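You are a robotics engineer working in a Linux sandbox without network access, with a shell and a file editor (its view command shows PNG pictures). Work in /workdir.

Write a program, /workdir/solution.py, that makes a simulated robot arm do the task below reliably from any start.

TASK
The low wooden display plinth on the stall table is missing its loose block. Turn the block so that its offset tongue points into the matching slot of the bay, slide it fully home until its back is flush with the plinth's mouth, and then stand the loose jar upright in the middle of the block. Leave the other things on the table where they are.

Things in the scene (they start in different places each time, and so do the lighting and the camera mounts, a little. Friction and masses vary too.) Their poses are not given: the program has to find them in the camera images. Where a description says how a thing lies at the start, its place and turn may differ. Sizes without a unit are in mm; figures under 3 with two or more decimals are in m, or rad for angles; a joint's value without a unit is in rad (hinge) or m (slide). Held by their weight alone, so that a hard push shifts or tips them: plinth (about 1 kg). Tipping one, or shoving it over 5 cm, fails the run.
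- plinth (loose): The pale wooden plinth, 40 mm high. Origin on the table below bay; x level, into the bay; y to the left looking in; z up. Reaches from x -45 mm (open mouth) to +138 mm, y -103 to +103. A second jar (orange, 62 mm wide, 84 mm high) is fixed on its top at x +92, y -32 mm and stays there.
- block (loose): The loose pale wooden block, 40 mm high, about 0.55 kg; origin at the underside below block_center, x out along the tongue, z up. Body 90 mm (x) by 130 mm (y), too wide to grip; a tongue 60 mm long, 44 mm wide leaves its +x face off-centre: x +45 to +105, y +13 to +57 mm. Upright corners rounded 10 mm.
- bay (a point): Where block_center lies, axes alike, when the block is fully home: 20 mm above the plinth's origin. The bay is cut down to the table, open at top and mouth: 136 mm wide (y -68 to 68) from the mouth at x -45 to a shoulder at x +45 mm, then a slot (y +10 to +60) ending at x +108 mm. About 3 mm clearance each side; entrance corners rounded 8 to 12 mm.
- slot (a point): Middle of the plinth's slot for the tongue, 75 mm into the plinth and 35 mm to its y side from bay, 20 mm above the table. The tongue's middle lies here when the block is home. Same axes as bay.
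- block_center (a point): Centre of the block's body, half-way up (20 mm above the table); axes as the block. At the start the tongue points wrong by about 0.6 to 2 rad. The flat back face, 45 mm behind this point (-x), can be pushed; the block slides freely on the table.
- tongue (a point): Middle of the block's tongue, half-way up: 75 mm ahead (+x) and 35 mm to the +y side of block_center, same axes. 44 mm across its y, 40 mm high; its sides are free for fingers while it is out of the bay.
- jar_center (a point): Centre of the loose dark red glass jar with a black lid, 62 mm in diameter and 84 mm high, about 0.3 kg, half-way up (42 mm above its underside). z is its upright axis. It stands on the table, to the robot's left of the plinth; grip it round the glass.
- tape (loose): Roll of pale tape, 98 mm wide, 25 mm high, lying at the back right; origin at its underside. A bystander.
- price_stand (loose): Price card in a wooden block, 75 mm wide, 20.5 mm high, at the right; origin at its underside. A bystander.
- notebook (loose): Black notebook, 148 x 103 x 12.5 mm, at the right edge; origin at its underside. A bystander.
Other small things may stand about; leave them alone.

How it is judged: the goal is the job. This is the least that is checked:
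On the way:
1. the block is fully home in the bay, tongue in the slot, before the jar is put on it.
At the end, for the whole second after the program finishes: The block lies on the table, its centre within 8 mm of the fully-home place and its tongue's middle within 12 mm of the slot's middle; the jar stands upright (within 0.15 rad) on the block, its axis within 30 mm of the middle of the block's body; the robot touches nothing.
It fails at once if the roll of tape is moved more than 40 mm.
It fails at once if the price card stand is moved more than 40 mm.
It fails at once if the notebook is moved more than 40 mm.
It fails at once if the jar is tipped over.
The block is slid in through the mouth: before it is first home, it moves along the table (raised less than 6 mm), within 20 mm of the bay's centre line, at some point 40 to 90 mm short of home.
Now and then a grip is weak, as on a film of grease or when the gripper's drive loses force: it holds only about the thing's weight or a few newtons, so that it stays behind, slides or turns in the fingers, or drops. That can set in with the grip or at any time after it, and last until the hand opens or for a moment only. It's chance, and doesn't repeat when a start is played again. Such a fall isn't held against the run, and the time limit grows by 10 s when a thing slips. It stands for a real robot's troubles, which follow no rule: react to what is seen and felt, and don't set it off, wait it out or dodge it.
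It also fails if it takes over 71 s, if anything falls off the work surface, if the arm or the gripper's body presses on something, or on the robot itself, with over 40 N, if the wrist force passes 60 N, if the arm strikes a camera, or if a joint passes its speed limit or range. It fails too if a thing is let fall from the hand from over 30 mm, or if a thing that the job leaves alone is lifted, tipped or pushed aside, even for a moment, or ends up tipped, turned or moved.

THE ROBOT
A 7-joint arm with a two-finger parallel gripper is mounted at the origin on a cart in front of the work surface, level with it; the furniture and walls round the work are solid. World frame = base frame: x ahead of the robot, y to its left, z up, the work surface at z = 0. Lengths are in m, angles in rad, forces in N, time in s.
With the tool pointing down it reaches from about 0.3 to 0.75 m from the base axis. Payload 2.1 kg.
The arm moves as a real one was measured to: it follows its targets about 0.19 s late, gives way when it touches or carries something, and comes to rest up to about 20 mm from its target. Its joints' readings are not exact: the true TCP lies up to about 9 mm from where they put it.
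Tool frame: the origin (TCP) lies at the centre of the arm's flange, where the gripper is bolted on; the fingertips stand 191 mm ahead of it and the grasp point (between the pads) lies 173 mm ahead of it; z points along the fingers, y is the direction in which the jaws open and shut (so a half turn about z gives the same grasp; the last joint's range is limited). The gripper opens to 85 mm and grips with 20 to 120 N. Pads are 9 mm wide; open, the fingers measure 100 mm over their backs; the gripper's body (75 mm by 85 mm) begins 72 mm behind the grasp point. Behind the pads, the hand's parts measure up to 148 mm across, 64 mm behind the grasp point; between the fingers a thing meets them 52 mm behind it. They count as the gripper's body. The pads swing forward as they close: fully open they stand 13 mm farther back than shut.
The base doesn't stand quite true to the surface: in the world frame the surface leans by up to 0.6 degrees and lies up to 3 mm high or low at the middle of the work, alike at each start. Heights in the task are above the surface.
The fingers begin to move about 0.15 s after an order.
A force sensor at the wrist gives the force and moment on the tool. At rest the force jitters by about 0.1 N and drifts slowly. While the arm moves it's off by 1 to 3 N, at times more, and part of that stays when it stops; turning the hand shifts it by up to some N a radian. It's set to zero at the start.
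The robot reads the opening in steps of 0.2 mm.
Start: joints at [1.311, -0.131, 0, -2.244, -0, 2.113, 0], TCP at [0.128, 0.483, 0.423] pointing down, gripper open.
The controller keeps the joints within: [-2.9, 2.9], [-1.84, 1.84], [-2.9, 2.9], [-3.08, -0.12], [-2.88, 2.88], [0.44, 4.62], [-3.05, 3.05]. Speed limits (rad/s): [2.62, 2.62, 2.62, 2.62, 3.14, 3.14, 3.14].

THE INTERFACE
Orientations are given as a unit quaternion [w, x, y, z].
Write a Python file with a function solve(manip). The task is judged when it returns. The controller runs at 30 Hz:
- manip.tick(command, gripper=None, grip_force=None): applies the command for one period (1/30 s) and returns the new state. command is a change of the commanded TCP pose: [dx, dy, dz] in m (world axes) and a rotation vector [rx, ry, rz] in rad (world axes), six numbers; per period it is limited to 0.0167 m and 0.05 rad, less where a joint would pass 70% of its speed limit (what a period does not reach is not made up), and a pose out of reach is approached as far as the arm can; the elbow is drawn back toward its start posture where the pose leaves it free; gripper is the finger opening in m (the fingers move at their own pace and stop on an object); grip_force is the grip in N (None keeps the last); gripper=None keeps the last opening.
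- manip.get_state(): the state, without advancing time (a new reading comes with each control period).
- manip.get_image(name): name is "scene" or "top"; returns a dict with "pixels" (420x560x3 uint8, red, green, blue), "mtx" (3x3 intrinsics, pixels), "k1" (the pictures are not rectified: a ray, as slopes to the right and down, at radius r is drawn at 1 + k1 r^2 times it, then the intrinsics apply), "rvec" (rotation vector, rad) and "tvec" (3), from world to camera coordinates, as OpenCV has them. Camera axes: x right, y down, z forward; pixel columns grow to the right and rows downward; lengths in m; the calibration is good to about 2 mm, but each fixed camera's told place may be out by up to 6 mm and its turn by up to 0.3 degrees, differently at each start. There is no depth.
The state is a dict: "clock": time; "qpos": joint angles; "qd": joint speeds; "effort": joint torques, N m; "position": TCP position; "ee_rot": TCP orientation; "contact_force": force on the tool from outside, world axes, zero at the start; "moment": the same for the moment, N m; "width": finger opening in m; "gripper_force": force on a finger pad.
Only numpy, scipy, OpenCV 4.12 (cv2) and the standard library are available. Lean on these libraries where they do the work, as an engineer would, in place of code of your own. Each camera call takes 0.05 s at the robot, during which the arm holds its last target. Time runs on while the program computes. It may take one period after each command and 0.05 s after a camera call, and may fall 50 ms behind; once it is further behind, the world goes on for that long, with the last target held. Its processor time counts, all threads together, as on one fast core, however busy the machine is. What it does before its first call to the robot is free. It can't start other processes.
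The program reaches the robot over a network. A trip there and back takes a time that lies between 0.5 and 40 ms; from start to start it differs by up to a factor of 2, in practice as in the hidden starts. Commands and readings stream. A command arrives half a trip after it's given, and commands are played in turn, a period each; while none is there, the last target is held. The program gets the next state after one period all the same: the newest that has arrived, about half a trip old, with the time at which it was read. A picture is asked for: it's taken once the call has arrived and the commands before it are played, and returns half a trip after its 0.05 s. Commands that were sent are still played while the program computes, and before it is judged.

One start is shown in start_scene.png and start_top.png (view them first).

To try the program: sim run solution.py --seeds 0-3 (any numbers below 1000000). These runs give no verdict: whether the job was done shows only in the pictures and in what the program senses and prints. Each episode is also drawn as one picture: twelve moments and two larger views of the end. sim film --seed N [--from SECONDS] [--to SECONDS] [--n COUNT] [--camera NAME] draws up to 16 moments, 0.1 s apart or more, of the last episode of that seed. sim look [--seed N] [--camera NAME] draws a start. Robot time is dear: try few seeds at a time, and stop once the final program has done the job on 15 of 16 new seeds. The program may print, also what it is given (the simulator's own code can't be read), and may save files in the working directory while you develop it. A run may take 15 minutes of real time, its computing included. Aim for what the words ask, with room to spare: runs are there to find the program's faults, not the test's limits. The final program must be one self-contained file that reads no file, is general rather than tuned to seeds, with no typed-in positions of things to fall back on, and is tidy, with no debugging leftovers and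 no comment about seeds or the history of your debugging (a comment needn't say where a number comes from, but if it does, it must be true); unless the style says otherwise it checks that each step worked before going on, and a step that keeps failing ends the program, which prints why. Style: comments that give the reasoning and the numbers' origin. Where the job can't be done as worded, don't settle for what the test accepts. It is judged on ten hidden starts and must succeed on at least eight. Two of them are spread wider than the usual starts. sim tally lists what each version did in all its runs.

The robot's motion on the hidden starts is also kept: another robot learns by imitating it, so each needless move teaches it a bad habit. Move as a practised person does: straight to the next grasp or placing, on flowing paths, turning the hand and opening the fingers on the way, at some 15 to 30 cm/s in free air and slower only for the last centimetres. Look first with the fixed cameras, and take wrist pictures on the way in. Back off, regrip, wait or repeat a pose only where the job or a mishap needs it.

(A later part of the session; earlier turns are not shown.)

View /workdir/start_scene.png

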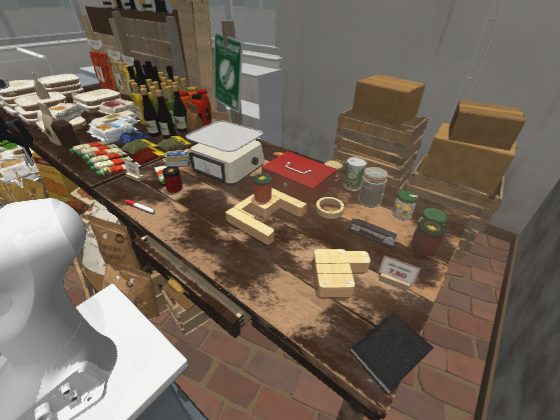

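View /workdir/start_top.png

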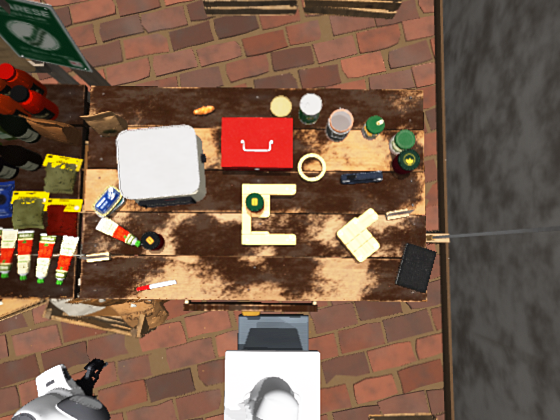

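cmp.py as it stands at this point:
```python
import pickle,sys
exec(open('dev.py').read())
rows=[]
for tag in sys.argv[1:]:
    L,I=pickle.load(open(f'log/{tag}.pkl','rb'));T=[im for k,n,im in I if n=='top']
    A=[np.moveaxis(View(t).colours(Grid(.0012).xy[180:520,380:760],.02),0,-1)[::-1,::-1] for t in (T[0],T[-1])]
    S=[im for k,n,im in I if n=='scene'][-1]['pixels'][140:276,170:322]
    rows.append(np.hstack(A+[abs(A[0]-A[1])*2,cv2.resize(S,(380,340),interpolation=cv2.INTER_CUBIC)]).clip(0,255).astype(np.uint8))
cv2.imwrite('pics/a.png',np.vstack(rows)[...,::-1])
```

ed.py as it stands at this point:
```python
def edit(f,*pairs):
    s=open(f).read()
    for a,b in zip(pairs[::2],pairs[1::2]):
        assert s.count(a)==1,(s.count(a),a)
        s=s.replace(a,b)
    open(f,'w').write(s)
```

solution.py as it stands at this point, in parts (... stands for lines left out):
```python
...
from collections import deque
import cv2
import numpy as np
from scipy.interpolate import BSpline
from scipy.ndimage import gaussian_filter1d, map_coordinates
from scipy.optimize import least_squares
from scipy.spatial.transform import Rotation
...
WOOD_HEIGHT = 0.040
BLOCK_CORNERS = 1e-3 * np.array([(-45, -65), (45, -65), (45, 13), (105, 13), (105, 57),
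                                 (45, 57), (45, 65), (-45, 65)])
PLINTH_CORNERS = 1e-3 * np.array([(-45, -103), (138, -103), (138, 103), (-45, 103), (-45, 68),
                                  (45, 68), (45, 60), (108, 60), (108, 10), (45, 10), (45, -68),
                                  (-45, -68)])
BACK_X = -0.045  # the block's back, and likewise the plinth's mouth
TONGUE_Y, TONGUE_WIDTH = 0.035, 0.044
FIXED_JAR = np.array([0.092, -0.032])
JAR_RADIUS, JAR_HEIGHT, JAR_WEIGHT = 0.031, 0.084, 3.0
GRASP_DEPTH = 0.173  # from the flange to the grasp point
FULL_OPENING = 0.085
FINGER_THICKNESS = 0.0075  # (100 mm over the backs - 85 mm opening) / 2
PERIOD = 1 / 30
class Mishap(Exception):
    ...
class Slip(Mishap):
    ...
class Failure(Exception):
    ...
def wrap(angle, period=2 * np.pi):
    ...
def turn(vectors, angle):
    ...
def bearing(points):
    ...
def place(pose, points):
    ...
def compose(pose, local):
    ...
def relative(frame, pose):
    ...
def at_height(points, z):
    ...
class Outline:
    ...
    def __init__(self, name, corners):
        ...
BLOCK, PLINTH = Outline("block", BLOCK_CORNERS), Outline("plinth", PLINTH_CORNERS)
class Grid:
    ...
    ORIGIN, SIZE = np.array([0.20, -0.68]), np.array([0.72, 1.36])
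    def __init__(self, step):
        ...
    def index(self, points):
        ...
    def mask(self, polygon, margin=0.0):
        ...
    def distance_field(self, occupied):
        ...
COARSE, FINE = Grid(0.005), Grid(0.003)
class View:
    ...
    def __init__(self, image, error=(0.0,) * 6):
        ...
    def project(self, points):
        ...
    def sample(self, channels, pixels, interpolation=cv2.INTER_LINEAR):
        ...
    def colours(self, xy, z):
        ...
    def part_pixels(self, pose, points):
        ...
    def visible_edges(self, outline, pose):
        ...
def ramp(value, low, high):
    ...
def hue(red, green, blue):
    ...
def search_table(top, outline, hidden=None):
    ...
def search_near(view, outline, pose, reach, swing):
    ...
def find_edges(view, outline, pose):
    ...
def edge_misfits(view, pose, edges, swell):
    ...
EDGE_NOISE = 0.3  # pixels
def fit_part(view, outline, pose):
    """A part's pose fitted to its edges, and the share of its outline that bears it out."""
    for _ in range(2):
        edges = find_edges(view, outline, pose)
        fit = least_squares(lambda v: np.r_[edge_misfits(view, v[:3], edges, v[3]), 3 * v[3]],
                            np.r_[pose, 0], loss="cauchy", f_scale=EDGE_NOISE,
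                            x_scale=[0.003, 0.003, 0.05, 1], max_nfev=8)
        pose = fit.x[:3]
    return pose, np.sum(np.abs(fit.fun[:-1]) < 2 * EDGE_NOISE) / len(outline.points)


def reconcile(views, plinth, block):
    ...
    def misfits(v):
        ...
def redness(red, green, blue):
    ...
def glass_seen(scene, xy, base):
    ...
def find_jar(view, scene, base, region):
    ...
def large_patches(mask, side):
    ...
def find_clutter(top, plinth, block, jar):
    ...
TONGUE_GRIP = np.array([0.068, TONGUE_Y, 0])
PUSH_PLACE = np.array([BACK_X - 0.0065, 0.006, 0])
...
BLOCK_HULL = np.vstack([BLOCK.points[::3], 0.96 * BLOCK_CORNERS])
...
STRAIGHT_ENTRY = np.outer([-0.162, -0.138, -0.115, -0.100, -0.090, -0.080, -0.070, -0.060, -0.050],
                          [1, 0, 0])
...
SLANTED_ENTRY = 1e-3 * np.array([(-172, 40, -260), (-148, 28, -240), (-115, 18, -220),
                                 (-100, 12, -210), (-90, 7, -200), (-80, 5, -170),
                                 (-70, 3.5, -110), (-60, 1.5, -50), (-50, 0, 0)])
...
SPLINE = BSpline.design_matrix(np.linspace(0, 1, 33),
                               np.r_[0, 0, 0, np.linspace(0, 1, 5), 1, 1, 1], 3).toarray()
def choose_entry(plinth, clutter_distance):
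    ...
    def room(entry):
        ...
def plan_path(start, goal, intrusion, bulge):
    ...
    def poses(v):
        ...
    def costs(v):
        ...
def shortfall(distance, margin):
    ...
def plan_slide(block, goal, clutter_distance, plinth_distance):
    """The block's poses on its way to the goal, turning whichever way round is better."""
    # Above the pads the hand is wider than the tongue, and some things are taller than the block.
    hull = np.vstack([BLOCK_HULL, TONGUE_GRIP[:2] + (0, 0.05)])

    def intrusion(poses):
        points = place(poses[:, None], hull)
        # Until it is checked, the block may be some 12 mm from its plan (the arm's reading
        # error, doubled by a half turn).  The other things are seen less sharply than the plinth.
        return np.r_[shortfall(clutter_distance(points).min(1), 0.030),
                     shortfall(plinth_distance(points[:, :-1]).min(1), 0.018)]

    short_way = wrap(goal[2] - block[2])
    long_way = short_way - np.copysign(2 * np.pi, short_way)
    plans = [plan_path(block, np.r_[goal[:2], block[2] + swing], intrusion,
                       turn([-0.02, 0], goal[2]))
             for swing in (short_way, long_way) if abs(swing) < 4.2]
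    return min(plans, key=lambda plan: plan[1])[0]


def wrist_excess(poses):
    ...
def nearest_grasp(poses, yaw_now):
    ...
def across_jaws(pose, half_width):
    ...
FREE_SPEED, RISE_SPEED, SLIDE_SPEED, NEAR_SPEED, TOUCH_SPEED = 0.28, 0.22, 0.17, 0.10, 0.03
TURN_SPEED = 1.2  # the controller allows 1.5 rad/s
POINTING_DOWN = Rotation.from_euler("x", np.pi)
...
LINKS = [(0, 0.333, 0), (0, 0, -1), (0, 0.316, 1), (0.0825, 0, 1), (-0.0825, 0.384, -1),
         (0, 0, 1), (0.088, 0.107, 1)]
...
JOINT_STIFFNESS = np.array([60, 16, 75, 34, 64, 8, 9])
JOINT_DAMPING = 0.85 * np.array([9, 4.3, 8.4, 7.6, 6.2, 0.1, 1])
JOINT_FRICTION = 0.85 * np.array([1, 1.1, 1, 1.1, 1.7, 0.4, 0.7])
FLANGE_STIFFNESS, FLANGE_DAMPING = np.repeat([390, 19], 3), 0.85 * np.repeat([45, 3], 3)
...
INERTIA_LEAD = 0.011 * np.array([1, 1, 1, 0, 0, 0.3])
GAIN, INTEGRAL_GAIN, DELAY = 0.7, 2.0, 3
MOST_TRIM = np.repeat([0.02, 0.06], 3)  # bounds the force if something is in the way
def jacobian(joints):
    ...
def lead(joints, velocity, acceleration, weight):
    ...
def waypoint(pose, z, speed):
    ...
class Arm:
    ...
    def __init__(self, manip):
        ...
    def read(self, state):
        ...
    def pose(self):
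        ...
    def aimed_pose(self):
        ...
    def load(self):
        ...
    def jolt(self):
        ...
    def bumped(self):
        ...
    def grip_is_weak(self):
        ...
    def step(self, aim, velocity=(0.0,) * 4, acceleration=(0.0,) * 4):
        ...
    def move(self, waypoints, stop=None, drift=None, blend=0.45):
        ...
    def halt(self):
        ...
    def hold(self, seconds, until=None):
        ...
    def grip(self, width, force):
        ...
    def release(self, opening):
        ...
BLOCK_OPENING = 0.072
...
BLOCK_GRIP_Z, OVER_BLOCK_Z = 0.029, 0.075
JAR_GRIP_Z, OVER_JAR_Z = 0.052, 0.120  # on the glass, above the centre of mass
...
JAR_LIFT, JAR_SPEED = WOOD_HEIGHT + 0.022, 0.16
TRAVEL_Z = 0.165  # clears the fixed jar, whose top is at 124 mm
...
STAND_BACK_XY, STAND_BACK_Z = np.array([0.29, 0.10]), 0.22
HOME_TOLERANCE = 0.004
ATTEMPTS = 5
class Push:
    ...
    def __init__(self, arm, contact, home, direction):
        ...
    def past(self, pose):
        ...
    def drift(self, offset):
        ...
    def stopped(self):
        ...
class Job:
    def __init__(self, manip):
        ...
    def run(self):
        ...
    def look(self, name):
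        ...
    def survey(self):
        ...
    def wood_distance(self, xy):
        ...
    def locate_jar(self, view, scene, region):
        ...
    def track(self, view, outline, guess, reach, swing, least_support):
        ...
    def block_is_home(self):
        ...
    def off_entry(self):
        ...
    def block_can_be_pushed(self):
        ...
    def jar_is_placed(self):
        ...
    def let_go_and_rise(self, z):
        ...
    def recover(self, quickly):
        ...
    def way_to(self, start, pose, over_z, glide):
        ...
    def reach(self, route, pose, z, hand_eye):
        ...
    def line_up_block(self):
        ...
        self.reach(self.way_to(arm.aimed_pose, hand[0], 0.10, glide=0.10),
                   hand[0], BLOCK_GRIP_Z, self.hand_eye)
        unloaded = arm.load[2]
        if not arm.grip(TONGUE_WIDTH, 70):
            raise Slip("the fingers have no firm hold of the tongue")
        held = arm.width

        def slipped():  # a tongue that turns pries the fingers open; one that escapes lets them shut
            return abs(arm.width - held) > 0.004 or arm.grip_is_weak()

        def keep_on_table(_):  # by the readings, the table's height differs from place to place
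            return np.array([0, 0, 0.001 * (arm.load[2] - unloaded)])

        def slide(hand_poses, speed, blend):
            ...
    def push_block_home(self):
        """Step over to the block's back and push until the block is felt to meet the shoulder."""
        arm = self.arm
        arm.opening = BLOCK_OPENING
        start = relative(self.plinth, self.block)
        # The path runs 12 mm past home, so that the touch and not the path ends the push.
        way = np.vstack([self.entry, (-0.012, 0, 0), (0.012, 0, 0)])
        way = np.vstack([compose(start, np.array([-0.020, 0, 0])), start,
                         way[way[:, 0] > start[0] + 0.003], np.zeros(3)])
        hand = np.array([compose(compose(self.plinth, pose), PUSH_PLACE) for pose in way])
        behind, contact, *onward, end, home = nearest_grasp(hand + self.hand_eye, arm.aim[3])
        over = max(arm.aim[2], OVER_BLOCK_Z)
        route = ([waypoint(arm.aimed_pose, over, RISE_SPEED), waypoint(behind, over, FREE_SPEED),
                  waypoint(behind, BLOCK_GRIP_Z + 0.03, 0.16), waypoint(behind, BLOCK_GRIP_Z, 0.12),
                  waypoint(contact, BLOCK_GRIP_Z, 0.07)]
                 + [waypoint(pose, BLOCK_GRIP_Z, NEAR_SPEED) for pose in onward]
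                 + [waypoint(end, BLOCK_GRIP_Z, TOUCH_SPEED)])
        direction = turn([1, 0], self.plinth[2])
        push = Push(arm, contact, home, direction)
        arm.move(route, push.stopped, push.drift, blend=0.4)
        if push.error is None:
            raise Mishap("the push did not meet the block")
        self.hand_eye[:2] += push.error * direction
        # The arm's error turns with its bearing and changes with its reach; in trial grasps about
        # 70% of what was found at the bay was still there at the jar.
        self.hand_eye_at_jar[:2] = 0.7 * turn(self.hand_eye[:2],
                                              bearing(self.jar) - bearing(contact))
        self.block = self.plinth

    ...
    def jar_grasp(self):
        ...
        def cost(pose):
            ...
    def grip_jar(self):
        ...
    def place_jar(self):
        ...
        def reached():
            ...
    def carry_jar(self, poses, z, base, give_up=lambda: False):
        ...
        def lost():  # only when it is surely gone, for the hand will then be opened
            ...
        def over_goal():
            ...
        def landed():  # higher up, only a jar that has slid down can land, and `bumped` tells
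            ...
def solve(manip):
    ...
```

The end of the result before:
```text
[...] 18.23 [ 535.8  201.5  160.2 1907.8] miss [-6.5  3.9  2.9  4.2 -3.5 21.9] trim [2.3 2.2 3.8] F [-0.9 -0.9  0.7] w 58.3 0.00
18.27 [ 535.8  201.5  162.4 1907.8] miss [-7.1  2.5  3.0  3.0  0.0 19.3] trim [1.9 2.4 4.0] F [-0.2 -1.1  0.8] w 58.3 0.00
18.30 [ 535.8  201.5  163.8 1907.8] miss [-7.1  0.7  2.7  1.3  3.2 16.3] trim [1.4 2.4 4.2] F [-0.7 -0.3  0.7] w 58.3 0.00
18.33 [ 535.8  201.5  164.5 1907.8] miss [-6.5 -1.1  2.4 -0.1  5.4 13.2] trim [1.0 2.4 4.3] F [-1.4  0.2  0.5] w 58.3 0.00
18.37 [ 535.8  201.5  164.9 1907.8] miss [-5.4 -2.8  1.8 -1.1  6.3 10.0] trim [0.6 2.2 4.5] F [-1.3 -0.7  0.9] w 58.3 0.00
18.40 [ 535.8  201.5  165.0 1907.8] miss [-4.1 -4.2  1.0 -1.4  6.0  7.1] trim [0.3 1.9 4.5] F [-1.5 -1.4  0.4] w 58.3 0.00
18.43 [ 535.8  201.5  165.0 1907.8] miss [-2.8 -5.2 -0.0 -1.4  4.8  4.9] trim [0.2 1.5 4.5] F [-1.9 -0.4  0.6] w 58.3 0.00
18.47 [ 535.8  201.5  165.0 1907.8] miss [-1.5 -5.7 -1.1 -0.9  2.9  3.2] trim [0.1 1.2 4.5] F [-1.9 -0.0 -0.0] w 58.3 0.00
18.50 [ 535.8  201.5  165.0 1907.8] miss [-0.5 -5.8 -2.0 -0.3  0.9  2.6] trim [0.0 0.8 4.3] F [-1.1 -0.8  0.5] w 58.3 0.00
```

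```bash
cd /workdir && cat he.py; python3 he.py 2>&1 | tail -30; awk 'length>100{print FILENAME":"FNR": "length}' part_vision.py part_rest.py; python3 -m pyflakes solution.py 2>&1 | head
python3 - <<'E'
import re,collections
s=open('solution.py').read()
c=collections.Counter(re.findall(r'[A-Za-z_]\w+',s))
import ast
t=ast.parse(s)
for n in ast.walk(t):
    if isinstance(n,(ast.FunctionDef,ast.ClassDef)) and c[n.name]<2: print('unused',n.name)
    if isinstance(n,ast.Name) and isinstance(n.ctx,ast.Store) and n.id in c and c[n.id]<2: print('unused',n.id)
    if isinstance(n,ast.Attribute) and isinstance(n.ctx,ast.Store) and c[n.attr]<2: print('unused',n.attr)
E
sim tally
```

```bash
cd /workdir && python3 cmp.py 52097 86280 28578 76507
```

View /workdir/pics/a.png

```text
import pickle,glob
exec(open('dev.py').read())
np.set_printoptions(precision=1,suppress=True,linewidth=200)
def hand(l):
    R=Rotation.from_quat(np.roll(l['ee_rot'],-1));return np.r_[(l['position']+R.apply([0,0,.173]))[:2],(R*POINTING_DOWN.inv()).as_euler('xyz')[2]]
rows=[]
for f in sorted(glob.glob('log/[0-9]*.pkl')):
    L,I=pickle.load(open(f,'rb'));top,scene=View(I[0][2]),View(I[1][2])
    p=search_table(top,PLINTH); b=search_table(top,BLOCK,COARSE.mask(place(p,PLINTH.corners),0.003));p,b=reconcile((top,scene),p,b)
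    j=find_jar(top,scene,0,FINE.xy[...,1]>0);out=[]
    g=[l['g'] for l in L];starts=[i for i in range(1,len(L)) if g[i]==0 and g[i-1]>0.055 and L[i]['width']>.058 and L[i]['gripper_force']<1]
    done=set()
    for i in starts:
        kind='jar' if L[i]['aim'][2]>.04 else 'tongue'
        if kind in done: continue
        done.add(kind);k=next(k for k in range(i,len(L)) if L[k]['gripper_force']>.1);h=hand(L[k-1]);jaw=turn([0,1],h[2])
        obj,W=(j,.064) if kind=='jar' else (compose(b,TONGUE_GRIP)[:2],.044)
        if np.linalg.norm(h[:2]-obj)>.02: continue
        off=max((L[k]['width']+L[k-1]['width'])/2-W,0)/2
        sg=np.sign(np.mean([l['contact_force'][:2] for l in L[k:k+2]],0)@jaw-np.mean([l['contact_force'][:2] for l in L[k-3:k]],0)@jaw)
        e=(h[:2]-obj)@jaw+sg*off
        rows.append((kind=='jar',*h,e));out.append('%s at %s jawrel %.2f e %.1f (off %.1f)'%(kind,h[:2].round(2)*100,wrap(h[2]+np.pi/2-bearing(h)),e*1e3,sg*off*1e3))
    print(f,*out,sep=' | ')
R=np.array(rows);jar,x,y,yaw,e=R.T;e=e*1e3;a=yaw+np.pi/2;be=np.arctan2(y,x)
F={'world':[np.cos(a),np.sin(a)],'base':[np.cos(a-be),np.sin(a-be)],'tool':[a*0+1]}
for keys in (['world'],['base'],['base','tool'],['world','base'],['world','base','tool']):
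    A=np.array(sum((F[k] for k in keys),[])).T;w=np.linalg.lstsq(A,e,rcond=None)[0];r=e-A@w
    print(keys,w,'rms %.1f jar %.1f'%(r.std(),r[jar>0].std()),'of',e.std().round(1),r[jar>0])
log/04733.pkl | tongue at [ 51. -16.] jawrel 3.04 e -5.9 (off -6.7) | jar at [58. 36.] jawrel 0.32 e 5.3 (off 3.1)
log/08653.pkl | tongue at [ 66. -16.] jawrel 0.90 e -3.1 (off -4.2) | jar at [59. 34.] jawrel -2.62 e -0.5 (off -8.1)
log/10413.pkl | tongue at [ 43. -24.] jawrel 3.12 e -6.7 (off -6.7) | jar at [52. 38.] jawrel -0.43 e 3.4 (off -0.0)
log/10859.pkl | tongue at [ 56. -27.] jawrel 2.35 e -7.1 (off -6.7) | jar at [46. 39.] jawrel 1.83 e -2.6 (off 8.1)
log/22089.pkl | tongue at [ 62. -28.] jawrel 1.68 e -3.7 (off -4.8) | jar at [43. 46.] jawrel 1.89 e -2.1 (off -6.3)
log/26782.pkl | tongue at [ 58. -35.] jawrel 0.82 e 1.1 (off -0.0) | jar at [57. 41.] jawrel -2.89 e -9.9 (off -8.7)
log/27183.pkl | tongue at [ 43. -26.] jawrel -2.03 e 5.2 (off 0.0) | jar at [46. 44.] jawrel -2.83 e -0.6 (off 1.3)
log/28578.pkl | tongue at [ 64. -27.] jawrel 2.55 e -3.2 (off -4.8) | jar at [48. 40.] jawrel -0.85 e 2.1 (off 0.0)
log/30859.pkl | tongue at [ 59. -31.] jawrel 3.00 e -4.2 (off -4.8) | jar at [46. 44.] jawrel 1.94 e -9.2 (off -3.8)
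log/42184.pkl | tongue at [ 59. -31.] jawrel -3.12 e -4.3 (off -4.2) | jar at [57. 33.] jawrel -1.06 e 7.8 (off 3.1)
log/48764.pkl | tongue at [ 50. -22.] jawrel 2.85 e -1.0 (off -1.7) | jar at [52. 35.] jawrel -0.52 e -1.4 (off -3.1)
log/51111.pkl | tongue at [ 46. -25.] jawrel -2.80 e 1.0 (off 0.0) | jar at [51. 35.] jawrel 3.02 e -2.2 (off 1.3)
log/52097.pkl | tongue at [ 63. -13.] jawrel -2.50 e -3.0 (off -2.3) | jar at [43. 48.] jawrel 1.76 e -5.3 (off 1.3)
log/53677.pkl | tongue at [ 49. -18.] jawrel 1.36 e 0.5 (off -0.0) | jar at [58. 30.] jawrel 0.28 e 8.5 (off 3.8)
log/64707.pkl | tongue at [ 65. -30.] jawrel 1.68 e -4.8 (off -6.7) | jar at [54. 37.] jawrel 2.26 e -9.9 (off -0.7)
log/65017.pkl | tongue at [ 46. -17.] jawrel 1.52 e -2.9 (off -4.2) | jar at [60. 35.] jawrel 1.10 e -3.3 (off -0.7)
log/65528.pkl | tongue at [ 57. -15.] jawrel -2.37 e 0.3 (off -0.0) | jar at [55. 41.] jawrel 2.98 e -3.0 (off 1.3)
log/72598.pkl | tongue at [ 67. -22.] jawrel 1.23 e -1.3 (off -2.3) | jar at [47. 42.] jawrel 1.87 e -0.5 (off 6.3)
log/76507.pkl | tongue at [ 56. -30.] jawrel 2.06 e -6.1 (off -6.7) | jar at [41. 24.] jawrel 2.72 e -7.2 (off 0.7)
log/83923.pkl | tongue at [ 58. -24.] jawrel 1.64 e -6.8 (off -5.4) | jar at [52. 25.] jawrel 2.99 e 0.5 (off -10.4)
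log/86280.pkl | tongue at [ 61. -24.] jawrel 1.48 e -4.7 (off -4.8) | jar at [59. 32.] jawrel 1.82 e -4.7 (off -0.0)
log/87279.pkl | tongue at [ 46. -30.] jawrel 2.93 e -2.2 (off -2.3) | jar at [55. 33.] jawrel -0.62 e 5.1 (off 1.3)
log/90426.pkl | tongue at [ 49. -13.] jawrel 1.44 e 2.2 (off 1.7) | jar at [55. 36.] jawrel 2.91 e -0.7 (off 3.1)
['world'] [ 3.5 -3.1] rms 3.5 jar 3.9 of 4.3 [  5.4  -1.4   0.6   2.    2.4 -10.1  -1.6  -1.8  -4.8   3.2  -4.6  -0.5  -0.7   8.1  -5.7  -0.   -1.3   4.   -4.1   2.8  -0.1   1.4   1.5]
['base'] [ 3.6 -3.4] rms 3.0 jar 3.5 of 4.3 [ 3.   0.9 -1.2  1.5  2.3 -7.3  1.8 -2.8 -4.8  3.1 -6.1  1.7 -1.3  6.  -5.1 -1.9  1.1  3.7 -2.6  4.5 -0.6  0.3  3.5]
['base', 'tool'] [ 3.6 -3.4  0.1] rms 3.0 jar 3.5 of 4.3 [ 2.8  0.8 -1.4  1.5  2.2 -7.4  1.7 -3.  -4.8  2.9 -6.3  1.7 -1.3  5.8 -5.1 -2.   1.1  3.7 -2.6  4.4 -0.6  0.   3.5]
['world', 'base'] [-0.7  0.3  4.2 -3.6] rms 3.0 jar 3.5 of 4.3 [ 2.7  1.2 -1.3  1.2  1.9 -7.   2.2 -2.7 -5.1  3.3 -6.1  1.9 -1.7  5.8 -5.2 -2.3  1.3  3.4 -2.6  4.6 -0.9  0.3  3.6]
['world', 'base', 'tool'] [-0.7  0.2  4.3 -3.6  0.2] rms 3.0 jar 3.5 of 4.3 [ 2.5  1.1 -1.5  1.1  1.8 -7.2  2.1 -2.9 -5.1  3.1 -6.3  1.8 -1.8  5.6 -5.3 -2.4  1.2  3.3 -2.7  4.5 -0.9  0.1  3.5]
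part_rest.py:506: 101
version 1, probe.py: 2 runs, on seeds 0-1; peak wrist force 0 N, highest fall 0 mm, largest shift of a thing to be left alone 0 mm
version 2, probe.py: 10 runs, on seeds 2-11; peak wrist force 0 N, highest fall 0 mm, largest shift of a thing to be left alone 0 mm
version 3, probe2.py: 2 runs, on seeds 2-3; peak wrist force 1 N, highest fall 0 mm, largest shift of a thing to be left alone 0 mm
version 4, dev.py: 2 runs, on seeds 0-1; peak wrist force 8 N, highest fall 0 mm, largest shift of a thing to be left alone 0 mm
version 5, dev.py: 2 runs, on seeds 0-1; peak wrist force 9 N, highest fall 0 mm, largest shift of a thing to be left alone 0 mm
version 6, dev.py: 4 runs, on seeds 1-4; peak wrist force 10 N, highest fall 0 mm, largest shift of a thing to be left alone 0 mm
version 7, dev.py: 4 runs, on seeds 112,145,156,159; peak wrist force 10 N, highest fall 0 mm, largest shift of a thing to be left alone 0 mm
version 8, fA.py: 2 runs, on seeds 5-6; peak wrist force 11 N, highest fall 0 mm, largest shift of a thing to be left alone 0 mm
version 9, fB.py: 2 runs, on seeds 7,9; peak wrist force 15 N, highest fall 0 mm, largest shift of a thing to be left alone 0 mm
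version 10, fA.py: 2 runs, on seeds 120,127; peak wrist force 11 N, highest fall 56 mm, largest shift of a thing to be left alone 0 mm
version 11, fA.py: 2 runs, on seeds 120,127; peak wrist force 18 N, highest fall 35 mm, largest shift of a thing to be left alone 0 mm
version 12, dev.py: 8 runs, on seeds 106,114,128,139,142,148,150,155; peak wrist force 12 N, highest fall 24 mm, largest shift of a thing to be left alone 17 mm
The program as it stands hasn't run.
```

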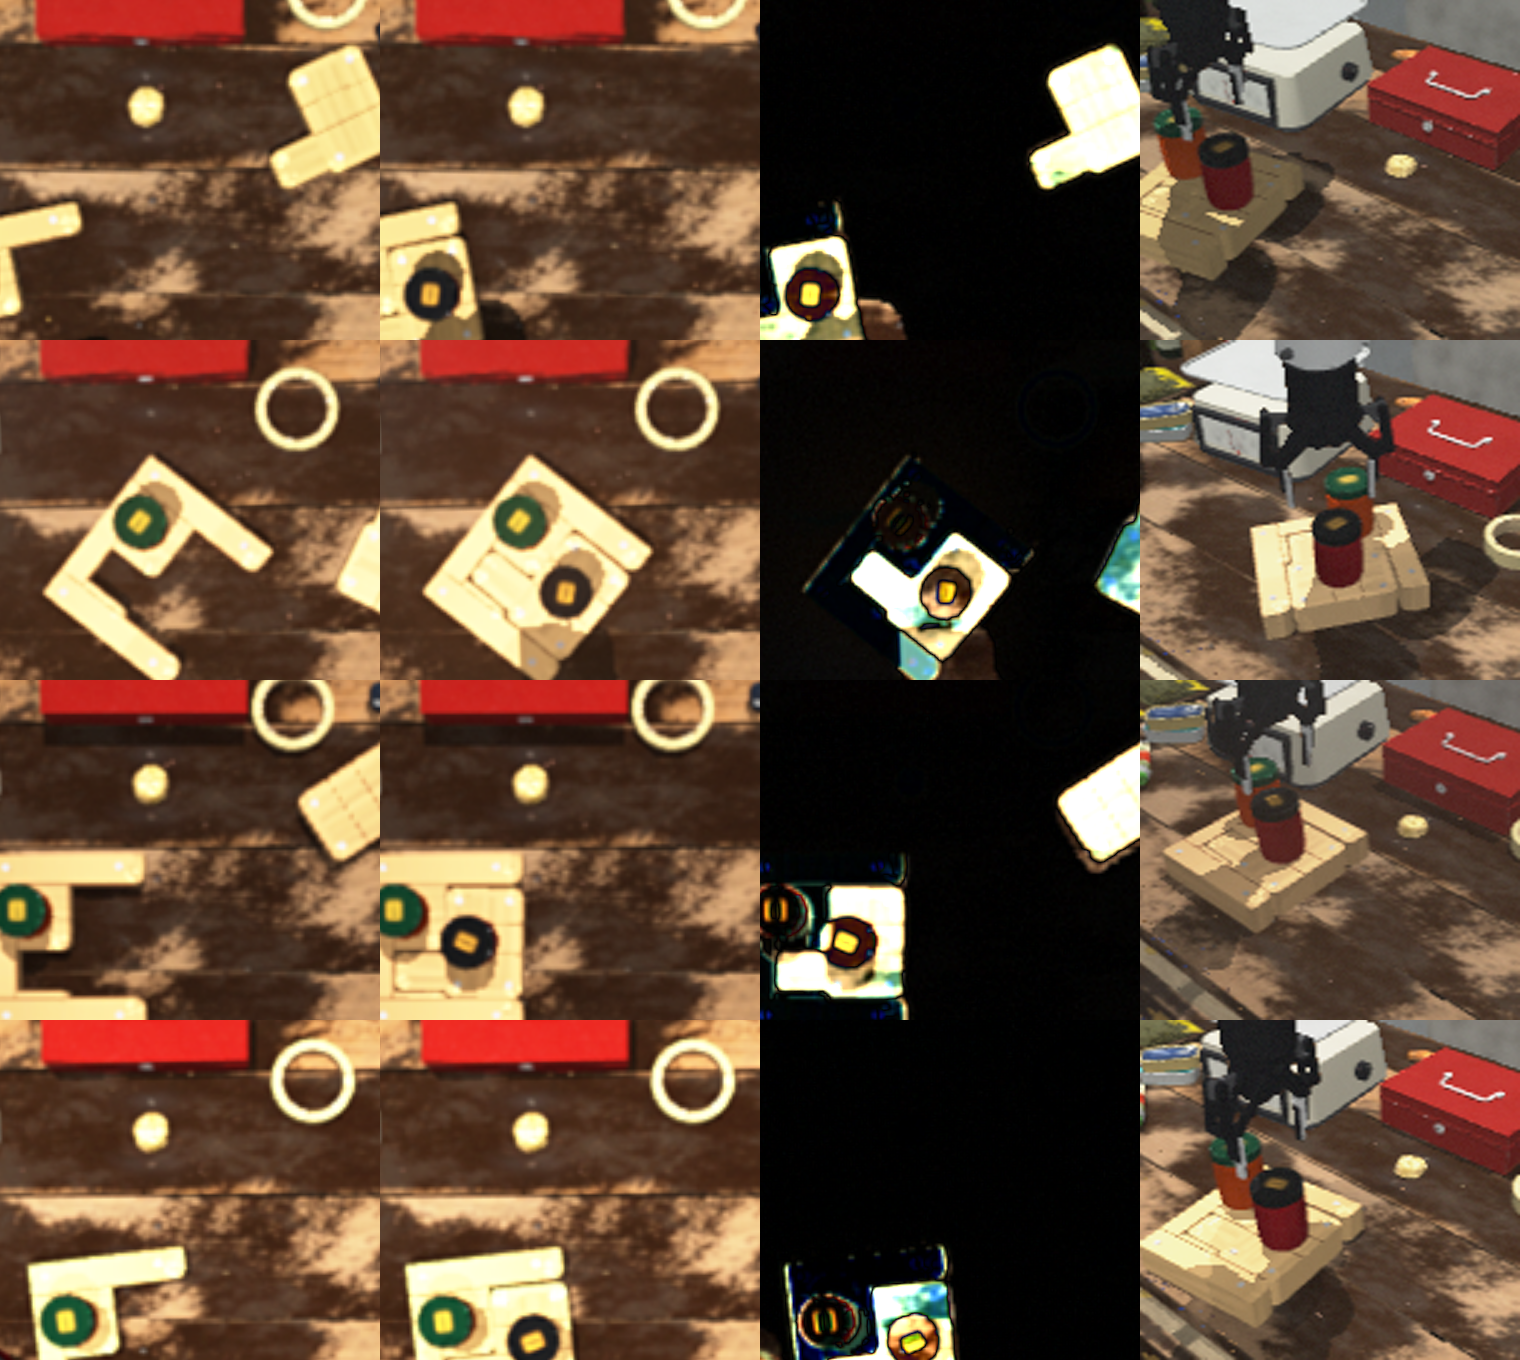

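```bash
cd /workdir && python3 - <<'E'
from ed import edit
edit('part_rest.py','''        # The arm's error turns with its bearing and changes with its reach; in trial grasps about
        # 70% of what was found at the bay was still there at the jar.
''','''        # The arm's error turns with its bearing.  It also changes with its reach, so only part of
        # what was found at the bay is trusted at the jar.
''')
edit('part_rest.py','''        def slipped():  # a tongue that turns pries the fingers open; one that escapes lets them shut
''','''        def slipped():  # a tongue that turns pries the fingers open; if it escapes, they shut
''')
edit('part_rest.py','''    plans = [plan_path(block, np.r_[goal[:2], block[2] + swing], intrusion,
''','''    # The long way round is only worth planning up to twice the short one: 2/3 of a turn, 4.2 rad.
    plans = [plan_path(block, np.r_[goal[:2], block[2] + swing], intrusion,
''')
edit('part_vision.py','''"""A part's pose fitted to its edges, and the share of its outline that bears it out."""''','''"""A part's pose fitted to its edges, and its support: edges that agree, per outline point."""''')
E
cat part_vision.py part_rest.py > solution.py; awk 'length>100' solution.py; sim run solution.py --seeds 200-203
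```

```text
seed 200: ran (22.56 s, 0.28 s of it while the program computed)
  peaks (forces smoothed over 0.04 s; joint_speed as a share of its limit): {'wrist_N': 8.95, 'joint_speed': 0.44}
  printed:
    Done: the block is home and the jar stands on it.
seed 201: ran (21.4 s, 0.26 s of it while the program computed)
  peaks (forces smoothed over 0.04 s; joint_speed as a share of its limit): {'wrist_N': 8.27, 'joint_speed': 0.43}
  printed:
    Done: the block is home and the jar stands on it.
seed 202: ran (21.86 s, 0.28 s of it while the program computed)
  peaks (forces smoothed over 0.04 s; joint_speed as a share of its limit): {'wrist_N': 11.02, 'joint_speed': 0.5}
  printed:
    Done: the block is home and the jar stands on it.
seed 203: ran (21.87 s, 0.24 s of it while the program computed)
  peaks (forces smoothed over 0.04 s; joint_speed as a share of its limit): {'wrist_N': 9.2, 'joint_speed': 0.52}
  printed:
    Done: the block is home and the jar stands on it.
seed 200 drawn, picture: /workdir/pics/film_46_200.png
seed 201 drawn, picture: /workdir/pics/film_46_201.png
seed 202 drawn, picture: /workdir/pics/film_46_202.png
seed 203 drawn, picture: /workdir/pics/film_46_203.png
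4 run
```

View /workdir/pics/film_46_200.png

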